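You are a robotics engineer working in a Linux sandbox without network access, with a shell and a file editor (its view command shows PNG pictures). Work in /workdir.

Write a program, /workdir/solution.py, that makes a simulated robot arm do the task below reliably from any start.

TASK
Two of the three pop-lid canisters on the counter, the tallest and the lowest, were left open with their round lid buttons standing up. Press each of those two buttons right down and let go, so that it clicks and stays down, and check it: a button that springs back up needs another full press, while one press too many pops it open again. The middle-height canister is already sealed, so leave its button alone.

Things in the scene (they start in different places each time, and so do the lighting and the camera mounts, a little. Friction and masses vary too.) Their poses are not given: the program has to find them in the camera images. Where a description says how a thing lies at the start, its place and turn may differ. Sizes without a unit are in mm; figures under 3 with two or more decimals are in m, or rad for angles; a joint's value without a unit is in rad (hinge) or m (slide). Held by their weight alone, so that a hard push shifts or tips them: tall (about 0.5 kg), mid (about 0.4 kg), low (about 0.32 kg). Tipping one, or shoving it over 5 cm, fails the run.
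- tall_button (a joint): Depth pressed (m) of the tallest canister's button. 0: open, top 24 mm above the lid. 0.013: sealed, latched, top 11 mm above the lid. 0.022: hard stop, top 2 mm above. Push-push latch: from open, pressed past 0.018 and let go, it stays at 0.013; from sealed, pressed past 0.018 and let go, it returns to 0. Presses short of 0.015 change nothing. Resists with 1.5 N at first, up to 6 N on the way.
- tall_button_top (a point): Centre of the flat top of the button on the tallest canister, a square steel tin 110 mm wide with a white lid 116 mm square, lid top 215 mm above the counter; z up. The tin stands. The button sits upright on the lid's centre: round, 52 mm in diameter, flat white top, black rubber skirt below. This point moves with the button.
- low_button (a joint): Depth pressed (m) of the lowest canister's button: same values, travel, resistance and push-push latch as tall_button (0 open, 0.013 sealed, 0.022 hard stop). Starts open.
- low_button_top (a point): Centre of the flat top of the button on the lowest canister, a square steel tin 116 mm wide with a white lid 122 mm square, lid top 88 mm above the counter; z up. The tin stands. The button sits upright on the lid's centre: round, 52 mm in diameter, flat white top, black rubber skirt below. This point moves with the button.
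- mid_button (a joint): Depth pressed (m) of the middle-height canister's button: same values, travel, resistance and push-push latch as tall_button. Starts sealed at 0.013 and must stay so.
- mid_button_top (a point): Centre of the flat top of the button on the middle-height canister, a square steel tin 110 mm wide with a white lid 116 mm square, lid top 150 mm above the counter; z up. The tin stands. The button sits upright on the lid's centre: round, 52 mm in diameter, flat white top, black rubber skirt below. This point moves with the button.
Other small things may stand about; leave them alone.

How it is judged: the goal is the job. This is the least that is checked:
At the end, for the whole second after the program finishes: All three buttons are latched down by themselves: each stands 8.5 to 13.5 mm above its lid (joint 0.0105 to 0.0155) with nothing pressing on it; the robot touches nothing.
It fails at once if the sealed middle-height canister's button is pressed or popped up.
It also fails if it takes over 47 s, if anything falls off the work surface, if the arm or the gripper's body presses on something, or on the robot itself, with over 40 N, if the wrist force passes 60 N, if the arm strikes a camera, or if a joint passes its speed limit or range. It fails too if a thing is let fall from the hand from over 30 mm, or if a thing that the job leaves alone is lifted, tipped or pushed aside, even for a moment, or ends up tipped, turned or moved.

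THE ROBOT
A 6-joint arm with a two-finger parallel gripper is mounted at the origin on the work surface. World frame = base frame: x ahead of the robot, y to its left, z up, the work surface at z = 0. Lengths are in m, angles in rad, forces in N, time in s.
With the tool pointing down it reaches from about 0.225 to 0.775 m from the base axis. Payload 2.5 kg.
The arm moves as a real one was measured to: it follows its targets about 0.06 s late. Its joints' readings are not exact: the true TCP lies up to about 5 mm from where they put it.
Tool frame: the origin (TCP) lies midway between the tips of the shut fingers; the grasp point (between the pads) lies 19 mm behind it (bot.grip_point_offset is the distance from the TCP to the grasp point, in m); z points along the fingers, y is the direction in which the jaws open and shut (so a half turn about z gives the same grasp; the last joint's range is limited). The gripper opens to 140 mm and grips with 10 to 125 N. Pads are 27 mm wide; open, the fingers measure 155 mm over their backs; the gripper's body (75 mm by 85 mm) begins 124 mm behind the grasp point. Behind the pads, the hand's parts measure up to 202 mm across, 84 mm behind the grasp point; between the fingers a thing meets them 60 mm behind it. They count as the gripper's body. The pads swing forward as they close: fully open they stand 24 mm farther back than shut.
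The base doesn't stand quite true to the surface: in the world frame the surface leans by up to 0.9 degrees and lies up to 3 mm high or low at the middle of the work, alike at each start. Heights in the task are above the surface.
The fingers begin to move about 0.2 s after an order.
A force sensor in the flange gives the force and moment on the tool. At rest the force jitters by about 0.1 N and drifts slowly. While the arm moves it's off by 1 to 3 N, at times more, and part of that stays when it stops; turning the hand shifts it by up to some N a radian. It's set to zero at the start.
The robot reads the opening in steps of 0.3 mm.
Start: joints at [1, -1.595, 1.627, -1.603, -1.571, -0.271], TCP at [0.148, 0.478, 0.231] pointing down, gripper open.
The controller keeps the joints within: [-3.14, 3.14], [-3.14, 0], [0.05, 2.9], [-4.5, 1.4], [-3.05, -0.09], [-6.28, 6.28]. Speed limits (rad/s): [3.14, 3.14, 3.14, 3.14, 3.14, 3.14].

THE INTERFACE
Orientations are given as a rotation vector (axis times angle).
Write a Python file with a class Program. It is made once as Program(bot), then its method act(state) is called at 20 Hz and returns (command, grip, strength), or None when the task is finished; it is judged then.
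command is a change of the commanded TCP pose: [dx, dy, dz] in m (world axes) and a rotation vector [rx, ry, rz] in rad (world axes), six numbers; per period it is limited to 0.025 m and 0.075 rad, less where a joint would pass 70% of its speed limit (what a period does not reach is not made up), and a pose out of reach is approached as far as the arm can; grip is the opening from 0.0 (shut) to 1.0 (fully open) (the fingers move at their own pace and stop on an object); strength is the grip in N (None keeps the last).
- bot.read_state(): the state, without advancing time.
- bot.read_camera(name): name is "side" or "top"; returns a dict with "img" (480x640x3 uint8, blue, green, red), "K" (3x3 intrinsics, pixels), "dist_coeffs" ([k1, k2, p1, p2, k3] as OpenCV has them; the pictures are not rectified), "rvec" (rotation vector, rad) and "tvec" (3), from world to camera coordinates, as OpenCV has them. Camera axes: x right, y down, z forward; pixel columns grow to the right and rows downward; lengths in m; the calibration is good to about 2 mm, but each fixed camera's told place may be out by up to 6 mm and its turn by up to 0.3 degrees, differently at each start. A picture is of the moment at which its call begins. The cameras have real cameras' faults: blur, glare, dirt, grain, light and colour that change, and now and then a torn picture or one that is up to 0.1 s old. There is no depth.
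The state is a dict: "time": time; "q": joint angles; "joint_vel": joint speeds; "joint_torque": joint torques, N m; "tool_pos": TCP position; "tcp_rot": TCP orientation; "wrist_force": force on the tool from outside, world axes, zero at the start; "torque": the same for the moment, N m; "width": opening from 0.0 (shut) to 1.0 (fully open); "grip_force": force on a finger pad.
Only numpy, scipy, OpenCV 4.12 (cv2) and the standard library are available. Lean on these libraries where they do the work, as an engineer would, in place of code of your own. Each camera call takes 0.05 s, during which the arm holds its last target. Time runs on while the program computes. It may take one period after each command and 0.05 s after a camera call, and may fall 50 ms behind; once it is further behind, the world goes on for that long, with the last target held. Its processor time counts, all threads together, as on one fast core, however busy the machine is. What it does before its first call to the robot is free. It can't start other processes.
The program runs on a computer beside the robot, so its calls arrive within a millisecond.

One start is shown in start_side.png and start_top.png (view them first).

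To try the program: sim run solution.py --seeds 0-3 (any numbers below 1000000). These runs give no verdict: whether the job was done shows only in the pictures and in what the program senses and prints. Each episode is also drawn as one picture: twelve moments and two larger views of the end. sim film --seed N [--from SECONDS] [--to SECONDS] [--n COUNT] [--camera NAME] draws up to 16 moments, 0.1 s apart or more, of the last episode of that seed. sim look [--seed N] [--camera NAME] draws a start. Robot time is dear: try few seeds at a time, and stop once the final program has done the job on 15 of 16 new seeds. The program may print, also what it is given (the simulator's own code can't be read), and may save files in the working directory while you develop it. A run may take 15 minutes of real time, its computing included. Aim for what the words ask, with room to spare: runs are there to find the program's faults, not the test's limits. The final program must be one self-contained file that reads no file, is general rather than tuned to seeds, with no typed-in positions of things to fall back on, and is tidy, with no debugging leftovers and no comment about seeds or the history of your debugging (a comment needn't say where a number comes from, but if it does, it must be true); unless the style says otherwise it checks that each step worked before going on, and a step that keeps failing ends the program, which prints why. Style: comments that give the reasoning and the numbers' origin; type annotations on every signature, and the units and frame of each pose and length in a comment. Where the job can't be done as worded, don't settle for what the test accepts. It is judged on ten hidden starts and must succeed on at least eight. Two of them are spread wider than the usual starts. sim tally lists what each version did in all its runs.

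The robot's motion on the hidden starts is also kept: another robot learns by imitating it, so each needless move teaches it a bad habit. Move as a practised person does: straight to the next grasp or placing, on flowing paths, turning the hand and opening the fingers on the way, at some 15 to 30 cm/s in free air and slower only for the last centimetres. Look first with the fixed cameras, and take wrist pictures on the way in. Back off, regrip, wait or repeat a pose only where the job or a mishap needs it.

View /workdir/start_side.png

View /workdir/start_top.png

```bash
cd /workdir; ls -la; sim --help; sim run --help; sim look --help; sim film --help; nproc; python3 -V
```

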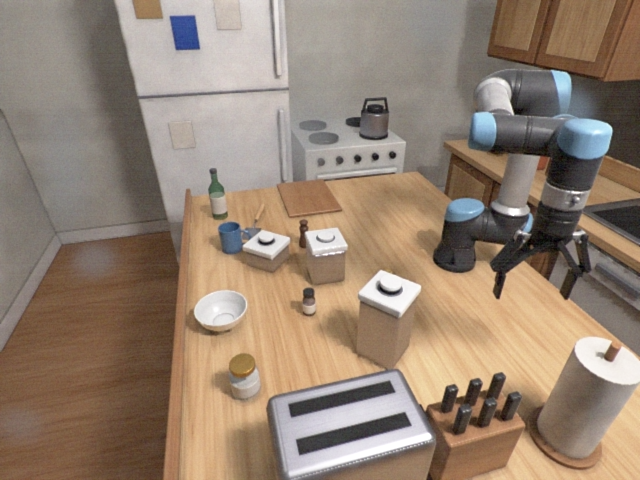

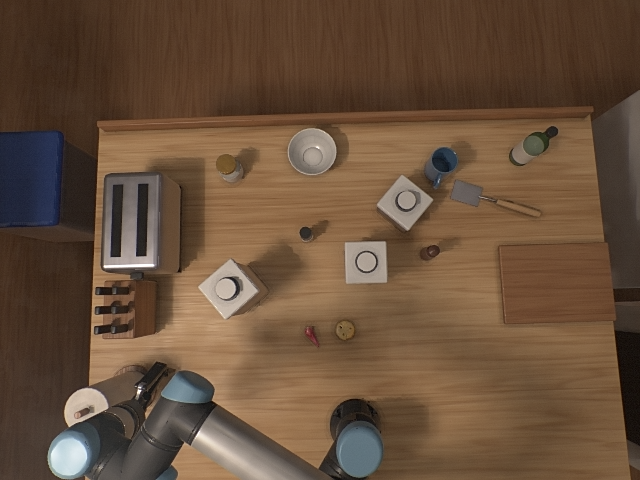

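```text
total 824
drwxr-xr-x  3 agent agent   4096 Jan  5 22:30 .
drwxr-xr-x 23 root  root    4096 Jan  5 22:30 ..
drwxr-xr-x  2 agent agent   4096 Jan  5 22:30 pics
-rw-r--r--  1 agent agent 449700 Jan  1  1970 start_side.png
-rw-r--r--  1 agent agent 379360 Jan  1  1970 start_top.png
usage: sim [-h] {run,look,film,tally} ...

positional arguments:
  {run,look,film,tally}

options:
  -h, --help            show this help message and exit
usage: sim run [-h] [--seeds SEEDS] [--film] program

positional arguments:
  program

options:
  -h, --help     show this help message and exit
  --seeds SEEDS
  --film
usage: sim look [-h] [--seed SEED] [--camera CAMERA]

options:
  -h, --help       show this help message and exit
  --seed SEED
  --camera CAMERA
usage: sim film [-h] [--seed SEED] [--from START] [--to STOP] [--n N]
                [--camera CAMERA]

options:
  -h, --help       show this help message and exit
  --seed SEED
  --from START
  --to STOP
  --n N
  --camera CAMERA
4
Python 3.13.15
```

```bash
cd /workdir; for s in 1 2 3; do sim look --seed $s; done; ls pics
mkdir -p data; cat > cap.py <<'E'
import pickle, time, numpy as np
class Program:
    def __init__(s, bot):
        d={'state':bot.read_state()}
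        for n in ('top','side'):
            d[n]=[bot.read_camera(n) for _ in range(3)]
        for n in ('top','side'): print(n,{k:np.round(v,4).tolist() for k,v in d[n][0].items() if k!='img'})
        print(d['state'], bot.grip_point_offset, dir(bot))
        pickle.dump(d,open('/workdir/data/c%d.pkl'%time.time_ns(),'wb'))
    def act(s,st): return None
E
sim run cap.py --seeds 0-3; ls data pics; sim tally
```

```text
picture: /workdir/pics/look_1.png
picture: /workdir/pics/look_2.png
picture: /workdir/pics/look_3.png
look_1.png
look_2.png
look_3.png
seed 0: ran (1.6 s)
  peaks (forces smoothed over 0.04 s; joint_speed as a share of its limit): {'wrist_N': 0.02, 'joint_speed': 0.0}
  printed:
    top {'K': [[431.4, 0.0, 329.1467], [0.0, 430.9333, 240.1], [0.0, 0.0, 1.0]], 'dist_coeffs': [-0.0546, 0.0642, 0.0003, -0.0, -0.0207], 'rvec': [2.1451, -2.1589, 0.1712], 'tvec': [0.0485, 0.5482, 1.2638]}
    side {'K': [[390.29, 0.0, 325.39], [0.0, 389.74, 240.27], [0.0, 0.0, 1.0]], 'dist_coeffs': [-0.0514, 0.0587, -0.0005, 0.0008, -0.0193], 'rvec': [0.264, 2.6237, -1.4847], 'tvec': [0.5026, 0.0958, 1.3835]}
    {'time': 0.0, 'q': array([ 0.999696, -1.5945  ,  1.627212, -1.6035  , -1.5708  , -0.27132 ]), 'joint_vel': array([ 0.00186453, -0.0010543 , -0.003797  , -0.00147678, -0.00339653,
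           -0.00020819]), 'joint_torque': array([ 5.37078971e-02, -2.22289518e+01, -2.37118943e+01, -2.69679347e+00,
            1.92417022e-02,  1.91212871e-02]), 'tool_pos': array([0.14766053, 0.47770357, 0.23119296]), 'tcp_rot': array([ 2.52825518e+00,  1.86480292e+00, -1.01666545e-05]), 'wrist_force': array([0., 0., 0.]), 'torque': array([-5.66847797e-05, -7.97572960e-04,  4.82460178e-04]), 'grip_force': 0.0, 'width': 1.0001} 0.0188 ['MotionError', '__class__', '__delattr__', '__dict__', '__dir__', '__doc__', '__eq__', '__format__', '__ge__', '__getattribute__', '__getstate__', '__gt__', '__hash__', '__init__', '__init_subclass__', '__le__', '__lt__', '__module__', '__ne__', '__new__', '__reduce__', '__reduce_ex__', '__repr__', '__setattr__', '__sizeof__', '__str__', '__subclasshook__', '__weakref__', 'grip_point_offset', 'read_camera', 'read_state']
seed 1: ran (1.6 s)
  peaks (forces smoothed over 0.04 s; joint_speed as a share of its limit): {'wrist_N': 0.02, 'joint_speed': 0.0}
  printed:
    top {'K': [[431.4, 0.0, 329.1467], [0.0, 430.9333, 240.1], [0.0, 0.0, 1.0]], 'dist_coeffs': [-0.0546, 0.0642, 0.0003, -0.0, -0.0207], 'rvec': [2.1241, -2.1658, 0.1753], 'tvec': [0.0709, 0.5443, 1.2822]}
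    side {'K': [[390.29, 0.0, 325.39], [0.0, 389.74, 240.27], [0.0, 0.0, 1.0]], 'dist_coeffs': [-0.0514, 0.0587, -0.0005, 0.0008, -0.0193], 'rvec': [0.329, 2.6392, -1.4858], 'tvec': [0.4982, 0.066, 1.4052]}
    {'time': 0.0, 'q': array([ 0.999696, -1.5945  ,  1.6272  , -1.6035  , -1.5708  , -0.271296]), 'joint_vel': array([-7.01983368e-04,  7.54917885e-04, -3.24960326e-03, -8.65936731e-05,
            3.74528090e-03,  3.03016419e-03]), 'joint_torque': array([  0.06402067, -22.29131307, -23.68835701,  -2.68973098,
             0.07179328,   0.04438475]), 'tool_pos': array([0.14766284, 0.47770717, 0.23119886]), 'tcp_rot': array([2.52828100e+00, 1.86477512e+00, 7.44663543e-06]), 'wrist_force': array([0., 0., 0.]), 'torque': array([0.00924432, 0.00616253, 0.00348336]), 'grip_force': 0.0, 'width': 1.0001} 0.0188 ['MotionError', '__class__', '__delattr__', '__dict__', '__dir__', '__doc__', '__eq__', '__format__', '__ge__', '__getattribute__', '__getstate__', '__gt__', '__hash__', '__init__', '__init_subclass__', '__le__', '__lt__', '__module__', '__ne__', '__new__', '__reduce__', '__reduce_ex__', '__repr__', '__setattr__', '__sizeof__', '__str__', '__subclasshook__', '__weakref__', 'grip_point_offset', 'read_camera', 'read_state']
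seed 2: ran (1.6 s)
  peaks (forces smoothed over 0.04 s; joint_speed as a share of its limit): {'wrist_N': 0.02, 'joint_speed': 0.0}
  printed:
    top {'K': [[431.4, 0.0, 329.1467], [0.0, 430.9333, 240.1], [0.0, 0.0, 1.0]], 'dist_coeffs': [-0.0546, 0.0642, 0.0003, -0.0, -0.0207], 'rvec': [2.1791, -2.1418, 0.2017], 'tvec': [0.034, 0.5526, 1.2897]}
    side {'K': [[390.29, 0.0, 325.39], [0.0, 389.74, 240.27], [0.0, 0.0, 1.0]], 'dist_coeffs': [-0.0514, 0.0587, -0.0005, 0.0008, -0.0193], 'rvec': [0.2586, 2.6564, -1.4707], 'tvec': [0.5225, 0.0871, 1.4088]}
    {'time': 0.0, 'q': array([ 0.999708, -1.5945  ,  1.6272  , -1.6035  , -1.5708  , -0.271296]), 'joint_vel': array([-0.00116481, -0.00156229,  0.00227982,  0.00140695,  0.00194694,
           -0.0029372 ]), 'joint_torque': array([ 5.38787389e-02, -2.23332330e+01, -2.37137528e+01, -2.69774152e+00,
            2.35568916e-02, -3.41577521e-02]), 'tool_pos': array([0.14765711, 0.47770894, 0.23119886]), 'tcp_rot': array([2.52826981e+00, 1.86479029e+00, 7.44665544e-06]), 'wrist_force': array([0., 0., 0.]), 'torque': array([-0.00014191,  0.001343  ,  0.00101275]), 'grip_force': 0.0, 'width': 1.0001} 0.0188 ['MotionError', '__class__', '__delattr__', '__dict__', '__dir__', '__doc__', '__eq__', '__format__', '__ge__', '__getattribute__', '__getstate__', '__gt__', '__hash__', '__init__', '__init_subclass__', '__le__', '__lt__', '__module__', '__ne__', '__new__', '__reduce__', '__reduce_ex__', '__repr__', '__setattr__', '__sizeof__', '__str__', '__subclasshook__', '__weakref__', 'grip_point_offset', 'read_camera', 'read_state']
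seed 3: ran (1.6 s)
  peaks (forces smoothed over 0.04 s; joint_speed as a share of its limit): {'wrist_N': 0.02, 'joint_speed': 0.0}
  printed:
    top {'K': [[431.4, 0.0, 329.1467], [0.0, 430.9333, 240.1], [0.0, 0.0, 1.0]], 'dist_coeffs': [-0.0546, 0.0642, 0.0003, -0.0, -0.0207], 'rvec': [2.1862, -2.1354, 0.1314], 'tvec': [0.0606, 0.527, 1.3032]}
    side {'K': [[390.29, 0.0, 325.39], [0.0, 389.74, 240.27], [0.0, 0.0, 1.0]], 'dist_coeffs': [-0.0514, 0.0587, -0.0005, 0.0008, -0.0193], 'rvec': [0.2678, 2.6111, -1.5241], 'tvec': [0.4897, 0.1176, 1.3934]}
    {'time': 0.0, 'q': array([ 0.999708, -1.5945  ,  1.6272  , -1.6035  , -1.570788, -0.271296]), 'joint_vel': array([-0.00177602,  0.00195504,  0.00032585,  0.00214574, -0.00103509,
           -0.00206563]), 'joint_torque': array([ 1.40756463e-02, -2.24036626e+01, -2.37244666e+01, -2.64438796e+00,
            4.59982295e-02, -6.72114713e-03]), 'tool_pos': array([0.14765364, 0.47771117, 0.23119886]), 'tcp_rot': array([-2.52826421e+00, -1.86478615e+00, -7.32305400e-07]), 'wrist_force': array([0., 0., 0.]), 'torque': array([-0.00727754,  0.00113986,  0.00554785]), 'grip_force': 0.0, 'width': 1.0001} 0.0188 ['MotionError', '__class__', '__delattr__', '__dict__', '__dir__', '__doc__', '__eq__', '__format__', '__ge__', '__getattribute__', '__getstate__', '__gt__', '__hash__', '__init__', '__init_subclass__', '__le__', '__lt__', '__module__', '__ne__', '__new__', '__reduce__', '__reduce_ex__', '__repr__', '__setattr__', '__sizeof__', '__str__', '__subclasshook__', '__weakref__', 'grip_point_offset', 'read_camera', 'read_state']
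4 run
data:
c1799188419162560208.pkl
c1799188419602204901.pkl
c1799188419620951880.pkl
c1799188419983604139.pkl

pics:
look_1.png
look_2.png
look_3.png
version 1, cap.py: 4 runs, on seeds 0-3; peak wrist force 0 N, highest fall 0 mm, largest shift of a thing to be left alone 0 mm
The program as it stands hasn't run.
```

```bash
cd /workdir; cat > mont.py <<'E'
import pickle,glob,cv2,numpy as np
fs=sorted(glob.glob('data/c*.pkl'))
rows=[]
for f in fs:
    d=pickle.load(open(f,'rb'))
    rows.append(np.hstack([d['top'][0]['img'],d['side'][0]['img']]))
    for n in('top','side'):
        c=d[n][0];R=cv2.Rodrigues(np.array(c['rvec']))[0];print(f,n,-R.T@c['tvec'])
cv2.imwrite('pics/m.png',np.vstack(rows))
E
python3 mont.py
```

View /workdir/pics/m.png

View /workdir/pics/look_1.png

```text
data/c1799188419162560208.pkl top [0.35351278 0.09079526 1.3552666 ]
data/c1799188419162560208.pkl side [0.73452468 1.02526866 0.82135803]
data/c1799188419602204901.pkl top [0.3665413  0.07400814 1.35637747]
data/c1799188419602204901.pkl side [0.71827315 1.03047144 0.78579977]
data/c1799188419620951880.pkl top [0.34208959 0.0737824  1.3501308 ]
data/c1799188419620951880.pkl side [0.73827704 1.02109793 0.79965047]
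data/c1799188419983604139.pkl top [0.35962054 0.06297854 1.32920999]
data/c1799188419983604139.pkl side [0.73872737 1.00661101 0.78539142]
```

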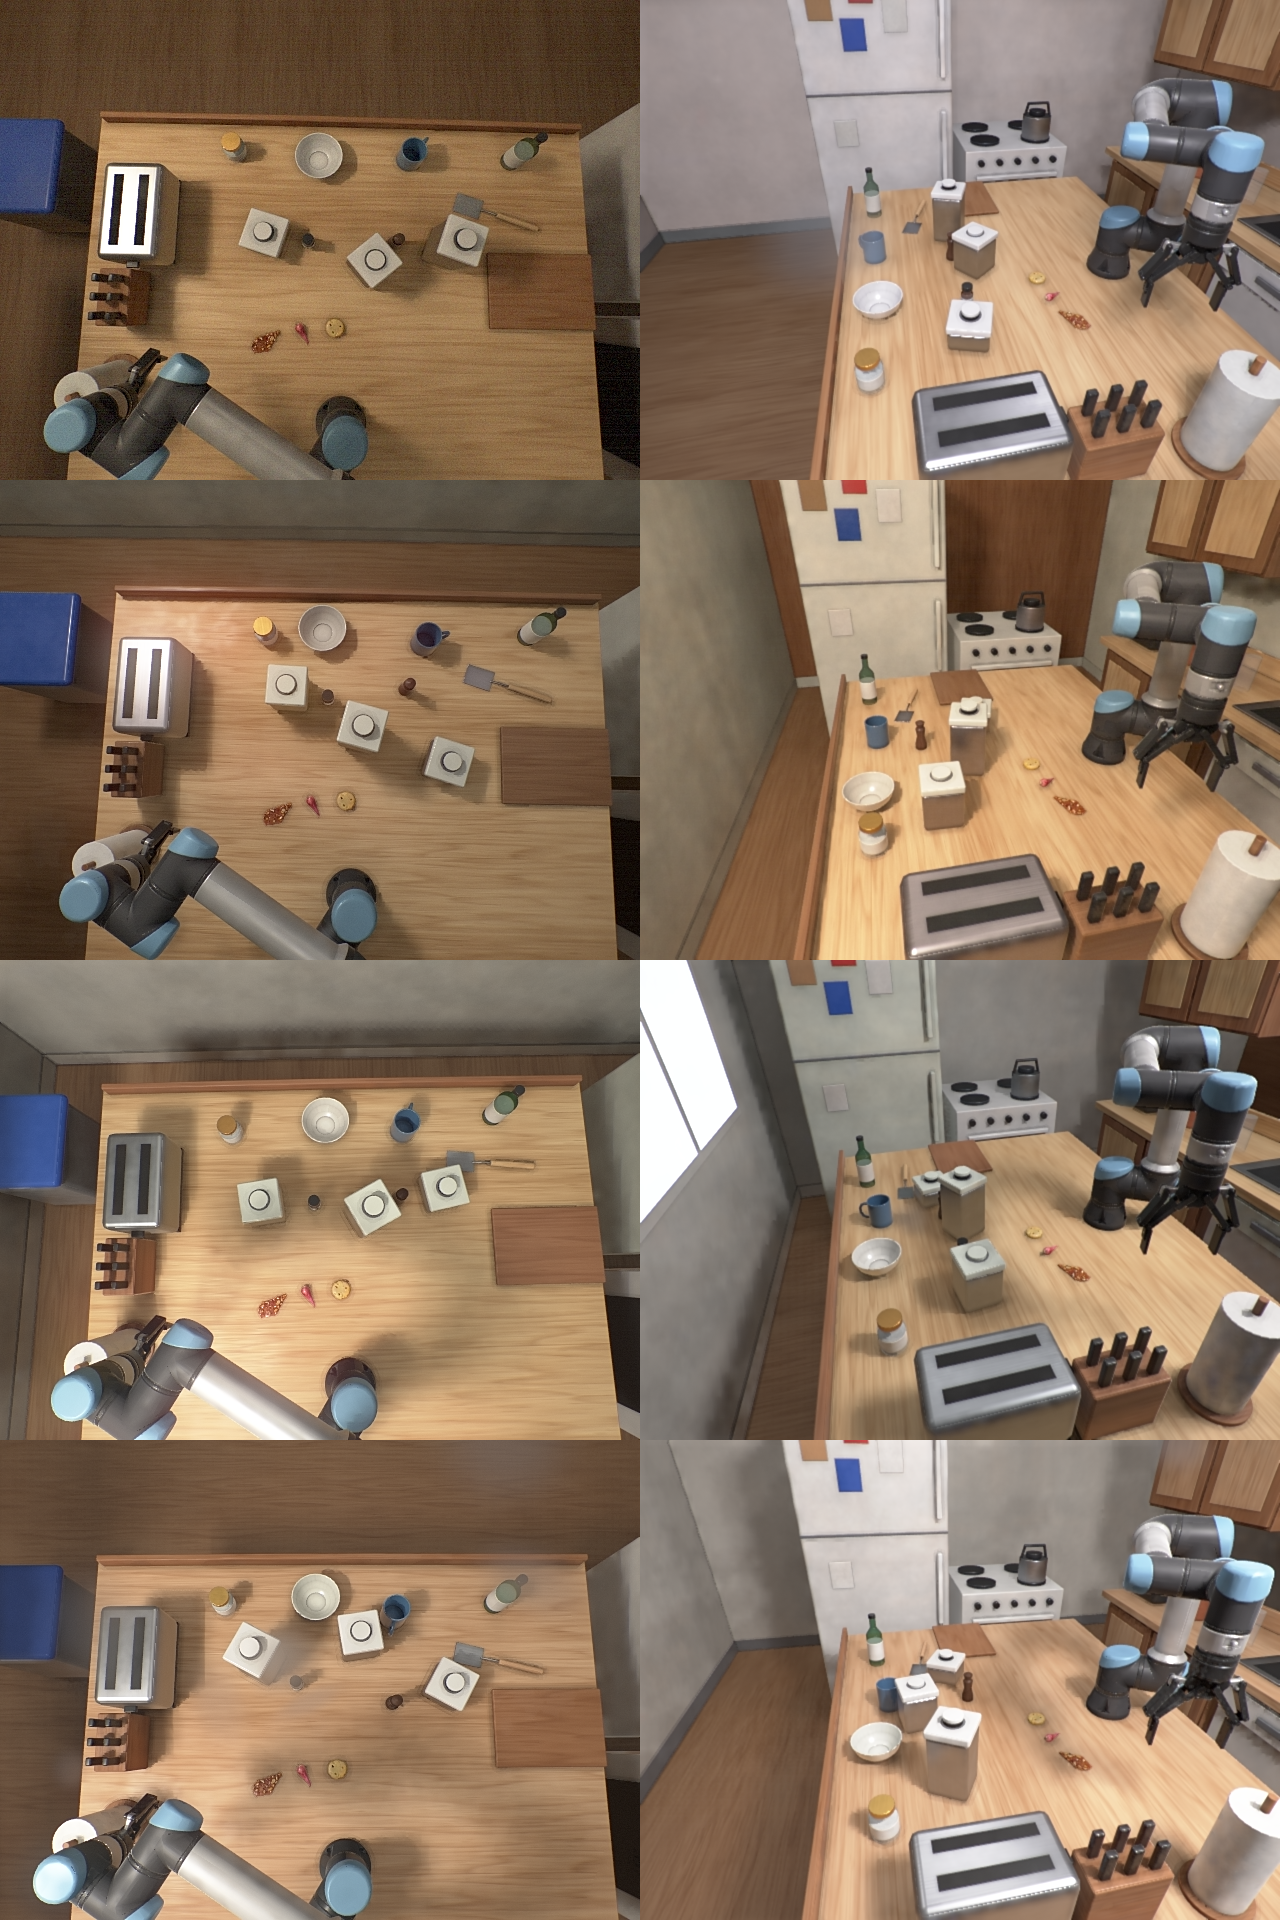

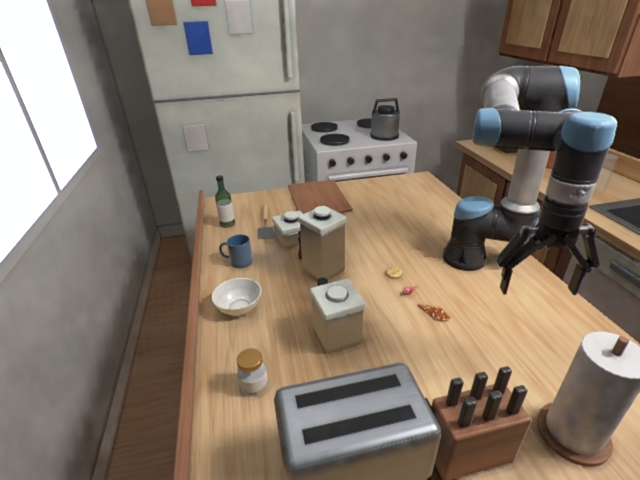

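```bash
cd /workdir; cat > zoom.py <<'E'
import pickle,glob,cv2,numpy as np
fs=sorted(glob.glob('data/c*.pkl'))
rows=[]
for f in fs:
    d=pickle.load(open(f,'rb'))
    t=np.median([x['img'] for x in d['top']],0).astype('u1')[150:330,210:500];s=np.median([x['img'] for x in d['side']],0).astype('u1')[175:355,230:400]
    rows.append(cv2.resize(np.hstack([t,s]),None,fx=3,fy=3,interpolation=cv2.INTER_CUBIC))
cv2.imwrite('pics/m.png',np.vstack(rows))
E
python3 zoom.py
```

View /workdir/pics/m.png

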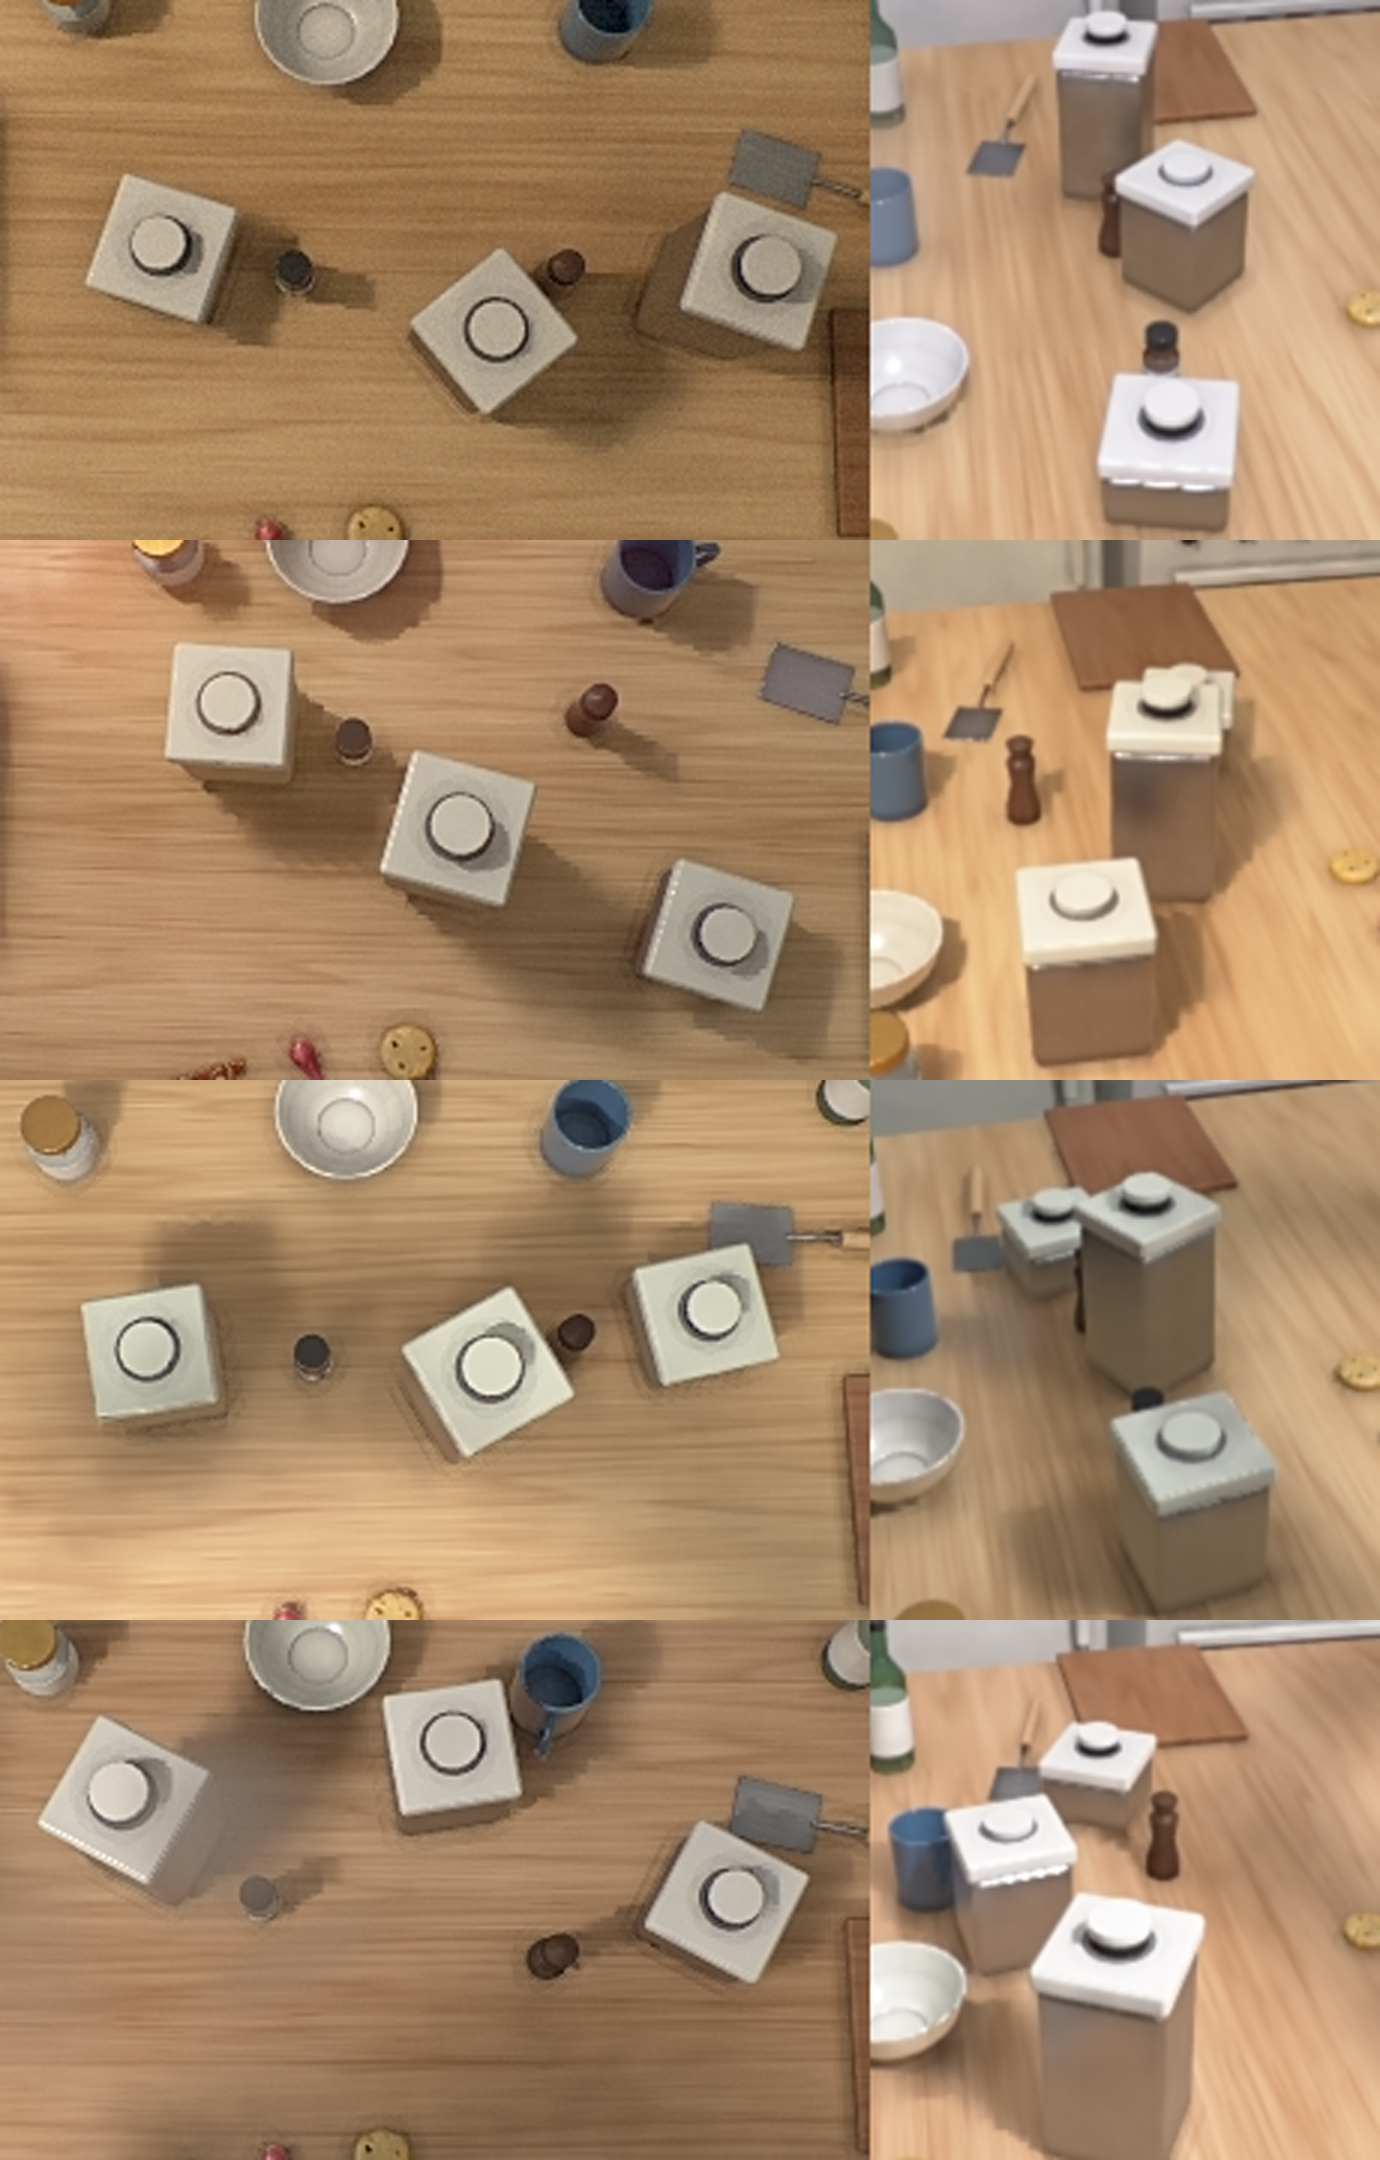

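```bash
cd /workdir; cat > vision.py <<'E'
"""Seal the tallest and the lowest of three pop-lid canisters.

The top camera finds the three lids and the side camera tells which is which. The shut
fingertips then press each open button to its hard stop, which is found by force, and
feel on the way up whether the button stays down.

Unless a comment says otherwise, lengths are in m, angles in rad, forces in N and times
in s, and positions are in the world (base) frame: x ahead, y left, z up.
"""
from __future__ import annotations

from itertools import permutations
from typing import Any, Generator, NamedTuple, Sequence

import cv2
import numpy as np
from scipy.interpolate import BPoly
from scipy.optimize import least_squares
from scipy.spatial.transform import Rotation

cv2.setNumThreads(1)  # Every thread's time is charged, and the pictures are small.


class Failure(Exception):
    """A step did not work; the message says why."""


# ------------------------------------------------------------------------ the canisters

class Kind(NamedTuple):
    """A canister's sizes, from the task description."""
    name: str
    lid_z: float      # m, lid top above the counter
    lid_width: float  # m
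    button_up: float  # m, button top above the lid at the start


class Canister(NamedTuple):
    kind: Kind
    xy: np.ndarray  # m, world frame, the axis of the tin and its button
    yaw: float      # rad, about world z


# Button top above the lid (m) in each state, and its radius (m), from the task description.
OPEN_UP, SEALED_UP, STOP_UP = 0.024, 0.011, 0.002
BUTTON_RADIUS = 0.026
TALL = Kind("tall", 0.215, 0.116, OPEN_UP)
MID = Kind("mid", 0.150, 0.116, SEALED_UP)
LOW = Kind("low", 0.088, 0.122, OPEN_UP)
LID_OVERHANG = 0.003  # m: each lid is 6 mm wider than its tin
# Estimated from pictures (m); used only to draw the templates.
LID_THICKNESS, SKIRT_RADIUS, CAP_THICKNESS = 0.018, 0.031, 0.009

# ------------------------------------------------------------------------------- vision

# Template shades. Matching is on the blue channel, where white stands out best from wood,
# and by normalised correlation, so that only the shades' proportions matter.
WHITE, COUNTER, STEEL, RUBBER = 220, 110, 80, 40
# The searched part of the counter: all that the arm reaches ahead of it, plus a lid's width.
MAP_MIN, MAP_MAX = np.array([0.0, -0.85]), np.array([0.9, 0.85])  # m, world x and y
MAP_CELL = 0.003   # m, about one top-camera pixel at the lids' height
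SLACK_PX = 7       # both cameras' stated calibration errors, added up, in side-camera pixels
MIN_MATCH = 0.55   # least mean correlation of the three lids in the side picture
MIN_LEAD = 0.08    # least lead of the best assignment of heights over the next
LOOKS = 4          # attempts to make sense of the scene


class View:
    """A fixed camera's picture and calibration."""

    def __init__(self, frames: Sequence[dict[str, Any]]) -> None:
        # The median of three frames drops a torn one and thins the grain.
        self.blue = np.median([f["img"][:, :, 0] for f in frames], axis=0).astype(np.float32)
        self.K, self.dist, self.rvec, self.tvec = (
            np.asarray(frames[0][key], float) for key in ("K", "dist_coeffs", "rvec", "tvec"))
        self.eye = -cv2.Rodrigues(self.rvec)[0].T @ self.tvec  # m, world frame

    def project(self, points: np.ndarray) -> np.ndarray:
        """Pixels (column, row) of points (m, world frame)."""
        points = np.asarray(points, float).reshape(-1, 3)
        return cv2.projectPoints(points, self.rvec, self.tvec, self.K, self.dist)[0][:, 0]

    def slide(self, xy: np.ndarray, z_from: float, z_to: float) -> np.ndarray:
        """Move a point (m, world frame) along its line of sight to another height."""
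        scale = (z_to - self.eye[2]) / (z_from - self.eye[2])
        return self.eye[:2] + (xy - self.eye[:2]) * scale

    def plan(self, z: float) -> np.ndarray:
        """The picture laid on the level plane at height z (m): columns along x, rows along y."""
        rot = cv2.Rodrigues(self.rvec)[0]
        cell_to_ray = np.column_stack([rot[:, :2] * MAP_CELL, rot @ [*MAP_MIN, z] + self.tvec])
        size = tuple(int(n) for n in (MAP_MAX - MAP_MIN) / MAP_CELL)
        maps = cv2.initUndistortRectifyMap(
            self.K, self.dist, np.linalg.inv(cell_to_ray), np.eye(3), size, cv2.CV_32FC1)
        return cv2.remap(self.blue, *maps, cv2.INTER_LINEAR, borderMode=cv2.BORDER_REPLICATE)


def polygon(xy: np.ndarray, radius: float, corners: int, yaw: float) -> np.ndarray:
    """Corners of a regular polygon about xy, in xy's units, with one side facing yaw (rad)."""
    angles = yaw + (np.arange(corners) + 0.5) * 2 * np.pi / corners
    return xy + radius * np.column_stack([np.cos(angles), np.sin(angles)])


def fill_hull(image: np.ndarray, pixels: np.ndarray, shade: int) -> None:
    """Paint the convex hull of the pixel positions, placed to 1/16 pixel."""
    hull = cv2.convexHull(np.round(pixels * 16).astype(np.int32))
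    cv2.fillConvexPoly(image, hull, shade, cv2.LINE_8, shift=4)


def soften(drawing: np.ndarray) -> np.ndarray:
    """Blur a drawing about as much as the lens does."""
    return cv2.GaussianBlur(drawing.astype(np.float32), (0, 0), 0.8)


def find_lids(top: View) -> list[tuple[np.ndarray, float]]:
    """The three most lid-like spots: (xy in m, yaw in rad), world frame, if at mid height."""
    plan = top.plan(MID.lid_z)
    half = round(0.09 / MAP_CELL)  # cells: a lid's half diagonal and a rim of counter
    centre = np.array([half, half], float)
    radii = np.hypot(*(np.indices((2 * half + 1,) * 2) - half)) * MAP_CELL  # m from the centre
    ring = (radii > BUTTON_RADIUS) & (radii < SKIRT_RADIUS + MAP_CELL / 2)

    yaws = np.radians(np.arange(0, 90, 7.5))  # a square repeats every quarter turn
    squares = []
    for yaw in yaws:
        template = np.full(radii.shape, COUNTER, np.uint8)
        fill_hull(template, polygon(centre, MID.lid_width / np.sqrt(2) / MAP_CELL, 4, yaw), WHITE)
        template[ring] = RUBBER
        squares.append(cv2.matchTemplate(plan, soften(template), cv2.TM_CCOEFF_NORMED))

    # The dark ring is also scored on its own: it is what a white bowl or a glare spot lacks.
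    rim = half - round(0.039 / MAP_CELL)  # cells to cut off to stay on the lid at any yaw
    inner = np.s_[rim:-rim, rim:-rim]
    rings = cv2.matchTemplate(
        plan[inner], soften(np.where(ring, RUBBER, WHITE))[inner], cv2.TM_CCOEFF_NORMED)
    # Parallax puts the raised button up to a cell off the lid's centre, hence the dilation.
    score = np.max(squares, axis=0) + cv2.dilate(rings, np.ones((3, 3), np.uint8))

    lids = []
    for _ in range(3):
        col, row = cv2.minMaxLoc(score)[3]
        yaw = yaws[np.argmax([square[row, col] for square in squares])]
        lids.append((MAP_MIN + (centre + (col, row)) * MAP_CELL, float(yaw)))
        print('lid',round(float(score[row,col]),2)) #DBG
        cv2.circle(score, (col, row), round(0.1 / MAP_CELL), -2.0, -1)  # tins can't overlap
    print('next',round(float(score.max()),2)) #DBG
    return lids


def draw(view: View, canisters: Sequence[Canister]) -> np.ndarray:
    """What the camera would see; the farthest tin goes first, so that near ones hide it."""
    image = np.full(view.blue.shape, COUNTER, np.uint8)
    for kind, xy, yaw in sorted(canisters, key=lambda c: -np.linalg.norm(c.xy - view.eye[:2])):
        lid_corner = kind.lid_width / np.sqrt(2)
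        button_z = kind.lid_z + kind.button_up
        prisms = (  # corner radius (m), corners, bottom z (m), top z (m), shade
            (lid_corner - LID_OVERHANG * np.sqrt(2), 4, 0.0, kind.lid_z, STEEL),
            (lid_corner, 4, kind.lid_z - LID_THICKNESS, kind.lid_z, WHITE),
            (SKIRT_RADIUS, 24, kind.lid_z, button_z - CAP_THICKNESS, RUBBER),
            (BUTTON_RADIUS, 24, button_z - CAP_THICKNESS, button_z, WHITE))
        for radius, corners, bottom, top, shade in prisms:
            outline = polygon(xy, radius, corners, yaw)
            points = np.vstack([np.insert(outline, 2, z, axis=1) for z in (bottom, top)])
            fill_hull(image, view.project(points), shade)
    return soften(image)


def match(view: View, canisters: Sequence[Canister]) -> list[np.ndarray]:
    """For each lid, the correlation of drawing and picture over shifts of up to SLACK_PX."""
    drawing = draw(view, canisters)
    scores = []
    for kind, xy, yaw in canisters:
        # The window takes in the lid and some 20 mm of what lies around it.
        corners = polygon(xy, kind.lid_width / np.sqrt(2) + 0.02, 4, yaw)
        pixels = view.project(np.vstack([
            np.insert(corners, 2, z, axis=1) for z in (kind.lid_z - LID_THICKNESS, kind.lid_z)]))
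        centre = tuple(pixels.mean(axis=0))
        width, height = (int(n) for n in np.ptp(pixels, axis=0))
        template = cv2.getRectSubPix(drawing, (width, height), centre)
        seen = cv2.getRectSubPix(view.blue, (width + 2 * SLACK_PX, height + 2 * SLACK_PX), centre)
        scores.append(cv2.matchTemplate(seen, template, cv2.TM_CCOEFF_NORMED))
    return scores


def refine(canister: Canister, views: Sequence[View], scores: Sequence[np.ndarray]) -> Canister:
    """Fit the tin's place to both cameras, whose calibration errors then partly cancel."""
    z = canister.kind.lid_z
    sightings = []
    for view, score in zip(views, scores):
        _, peak, _, shift = cv2.minMaxLoc(score)
        # A poor match says nothing: that camera then votes for leaving the tin where it is.
        offset = np.subtract(shift, SLACK_PX) if peak > MIN_MATCH else 0.0
        print('  ',canister.kind.name,round(peak,2),offset) #DBG
        sightings.append(view.project([*canister.xy, z])[0] + offset)

    def misfit(xy: np.ndarray) -> np.ndarray:
        return np.concatenate([v.project([*xy, z])[0] - s for v, s in zip(views, sightings)])

    return canister._replace(xy=least_squares(misfit, canister.xy).x)


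def identify(top: View, side: View) -> list[Canister]:
    """Place the three canisters, or raise Failure if the pictures leave a doubt.

    From above the lids look almost alike. From the side, a lid given the wrong height lands
    some 15 pixels or more from the real one, so all six assignments are tried there.
    """
    lids = find_lids(top)
    layouts = [[Canister(kind, top.slide(xy, MID.lid_z, kind.lid_z), yaw)
                for kind, (xy, yaw) in zip(kinds, lids)]
               for kinds in permutations((TALL, MID, LOW))]
    scores = [match(side, layout) for layout in layouts]
    # A calibration error shifts the three lids alike, so they share one shift.
    fits = np.array([np.mean(score, axis=0).max() for score in scores])
    second, best = np.argsort(fits)[-2:]
    print('fits',np.sort(fits)[::-1].round(2)) #DBG
    if fits[best] < MIN_MATCH or fits[best] - fits[second] < MIN_LEAD:
        raise Failure(f"can't tell the canisters apart: the best layouts match "
                      f"{fits[best]:.2f} and {fits[second]:.2f}")
    return [refine(canister, (top, side), pair) for canister, *pair
            in zip(layouts[best], match(top, layouts[best]), scores[best])]
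E
cat > vt.py <<'E'
import pickle,glob,time,sys
from vision import *
rows=[]
for f in sorted(glob.glob('data/c*.pkl'))[int(sys.argv[1]):]:
    d=pickle.load(open(f,'rb'));t=time.process_time()
    top,side=View(d['top']),View(d['side']);cs=identify(top,side)
    print(f,round(time.process_time()-t,3),[(c.kind.name,c.xy.round(3)) for c in cs])
    ims=[]
    for v,n,sl in((top,'top',np.s_[130:340,180:530]),(side,'side',np.s_[160:370,220:440])):
        im=cv2.resize(d[n][0]['img'],None,fx=2,fy=2,interpolation=cv2.INTER_CUBIC)
        for c in cs:
            p=(v.project([*c.xy,c.kind.lid_z+c.kind.button_up])[0]*2+.5).round().astype(int)
            cv2.circle(im,p,2,(0,0,255),-1);cv2.putText(im,c.kind.name,p+(10,-25),0,.6,(255,0,0),2)
        ims.append(im[sl[0].start*2:sl[0].stop*2,sl[1].start*2:sl[1].stop*2])
    ims.append(cv2.cvtColor(cv2.resize(draw(side,cs)[sl],None,fx=2,fy=2).astype('u1'),cv2.COLOR_GRAY2BGR))
    rows.append(np.hstack(ims))
cv2.imwrite('pics/m.png',np.vstack(rows[-4:]))
E
python3 vt.py 0
```

View /workdir/pics/m.png

```text
lid 1.71
lid 1.46
lid 1.42
next 0.74
fits [ 0.86  0.34  0.32  0.29  0.18 -0.01]
   mid 0.86 [0 0]
   mid 0.92 [0 1]
   low 0.87 [1 0]
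   low 0.89 [0 2]
   tall 0.88 [0 0]
   tall 0.81 [-1  1]
data/c1799188419162560208.pkl 0.067 [('mid', array([ 0.483, -0.081])), ('low', array([0.569, 0.244])), ('tall', array([ 0.537, -0.316]))]
lid 1.66
lid 1.54
lid 1.43
next 0.7
fits [0.86 0.44 0.29 0.25 0.13 0.12]
   mid 0.85 [ 0 -1]
   mid 0.89 [0 0]
   low 0.86 [-1  0]
   low 0.86 [1 0]
   tall 0.86 [0 0]
   tall 0.83 [1 0]
data/c1799188419602204901.pkl 0.065 [('mid', array([0.613, 0.2  ])), ('low', array([ 0.406, -0.286])), ('tall', array([ 0.49 , -0.017]))]
lid 1.64
lid 1.58
lid 1.52
next 0.8
fits [0.82 0.34 0.21 0.18 0.09 0.05]
   mid 0.88 [0 0]
   mid 0.82 [-1 -2]
   low 0.9 [-1  0]
   low 0.85 [ 0 -2]
   tall 0.88 [0 0]
   tall 0.8 [-1 -2]
data/c1799188419620951880.pkl 0.064 [('mid', array([0.535, 0.257])), ('low', array([ 0.572, -0.291])), ('tall', array([ 0.502, -0.056]))]
lid 1.69
lid 1.57
lid 1.34
next 0.84
fits [0.85 0.34 0.29 0.08 0.08 0.03]
   mid 0.86 [0 0]
   mid 0.86 [3 2]
   low 0.89 [-1  1]
   low 0.87 [2 0]
   tall 0.86 [0 0]
   tall 0.89 [3 1]
data/c1799188419983604139.pkl 0.058 [('mid', array([ 0.668, -0.04 ])), ('low', array([ 0.529, -0.317])), ('tall', array([0.606, 0.257]))]
```

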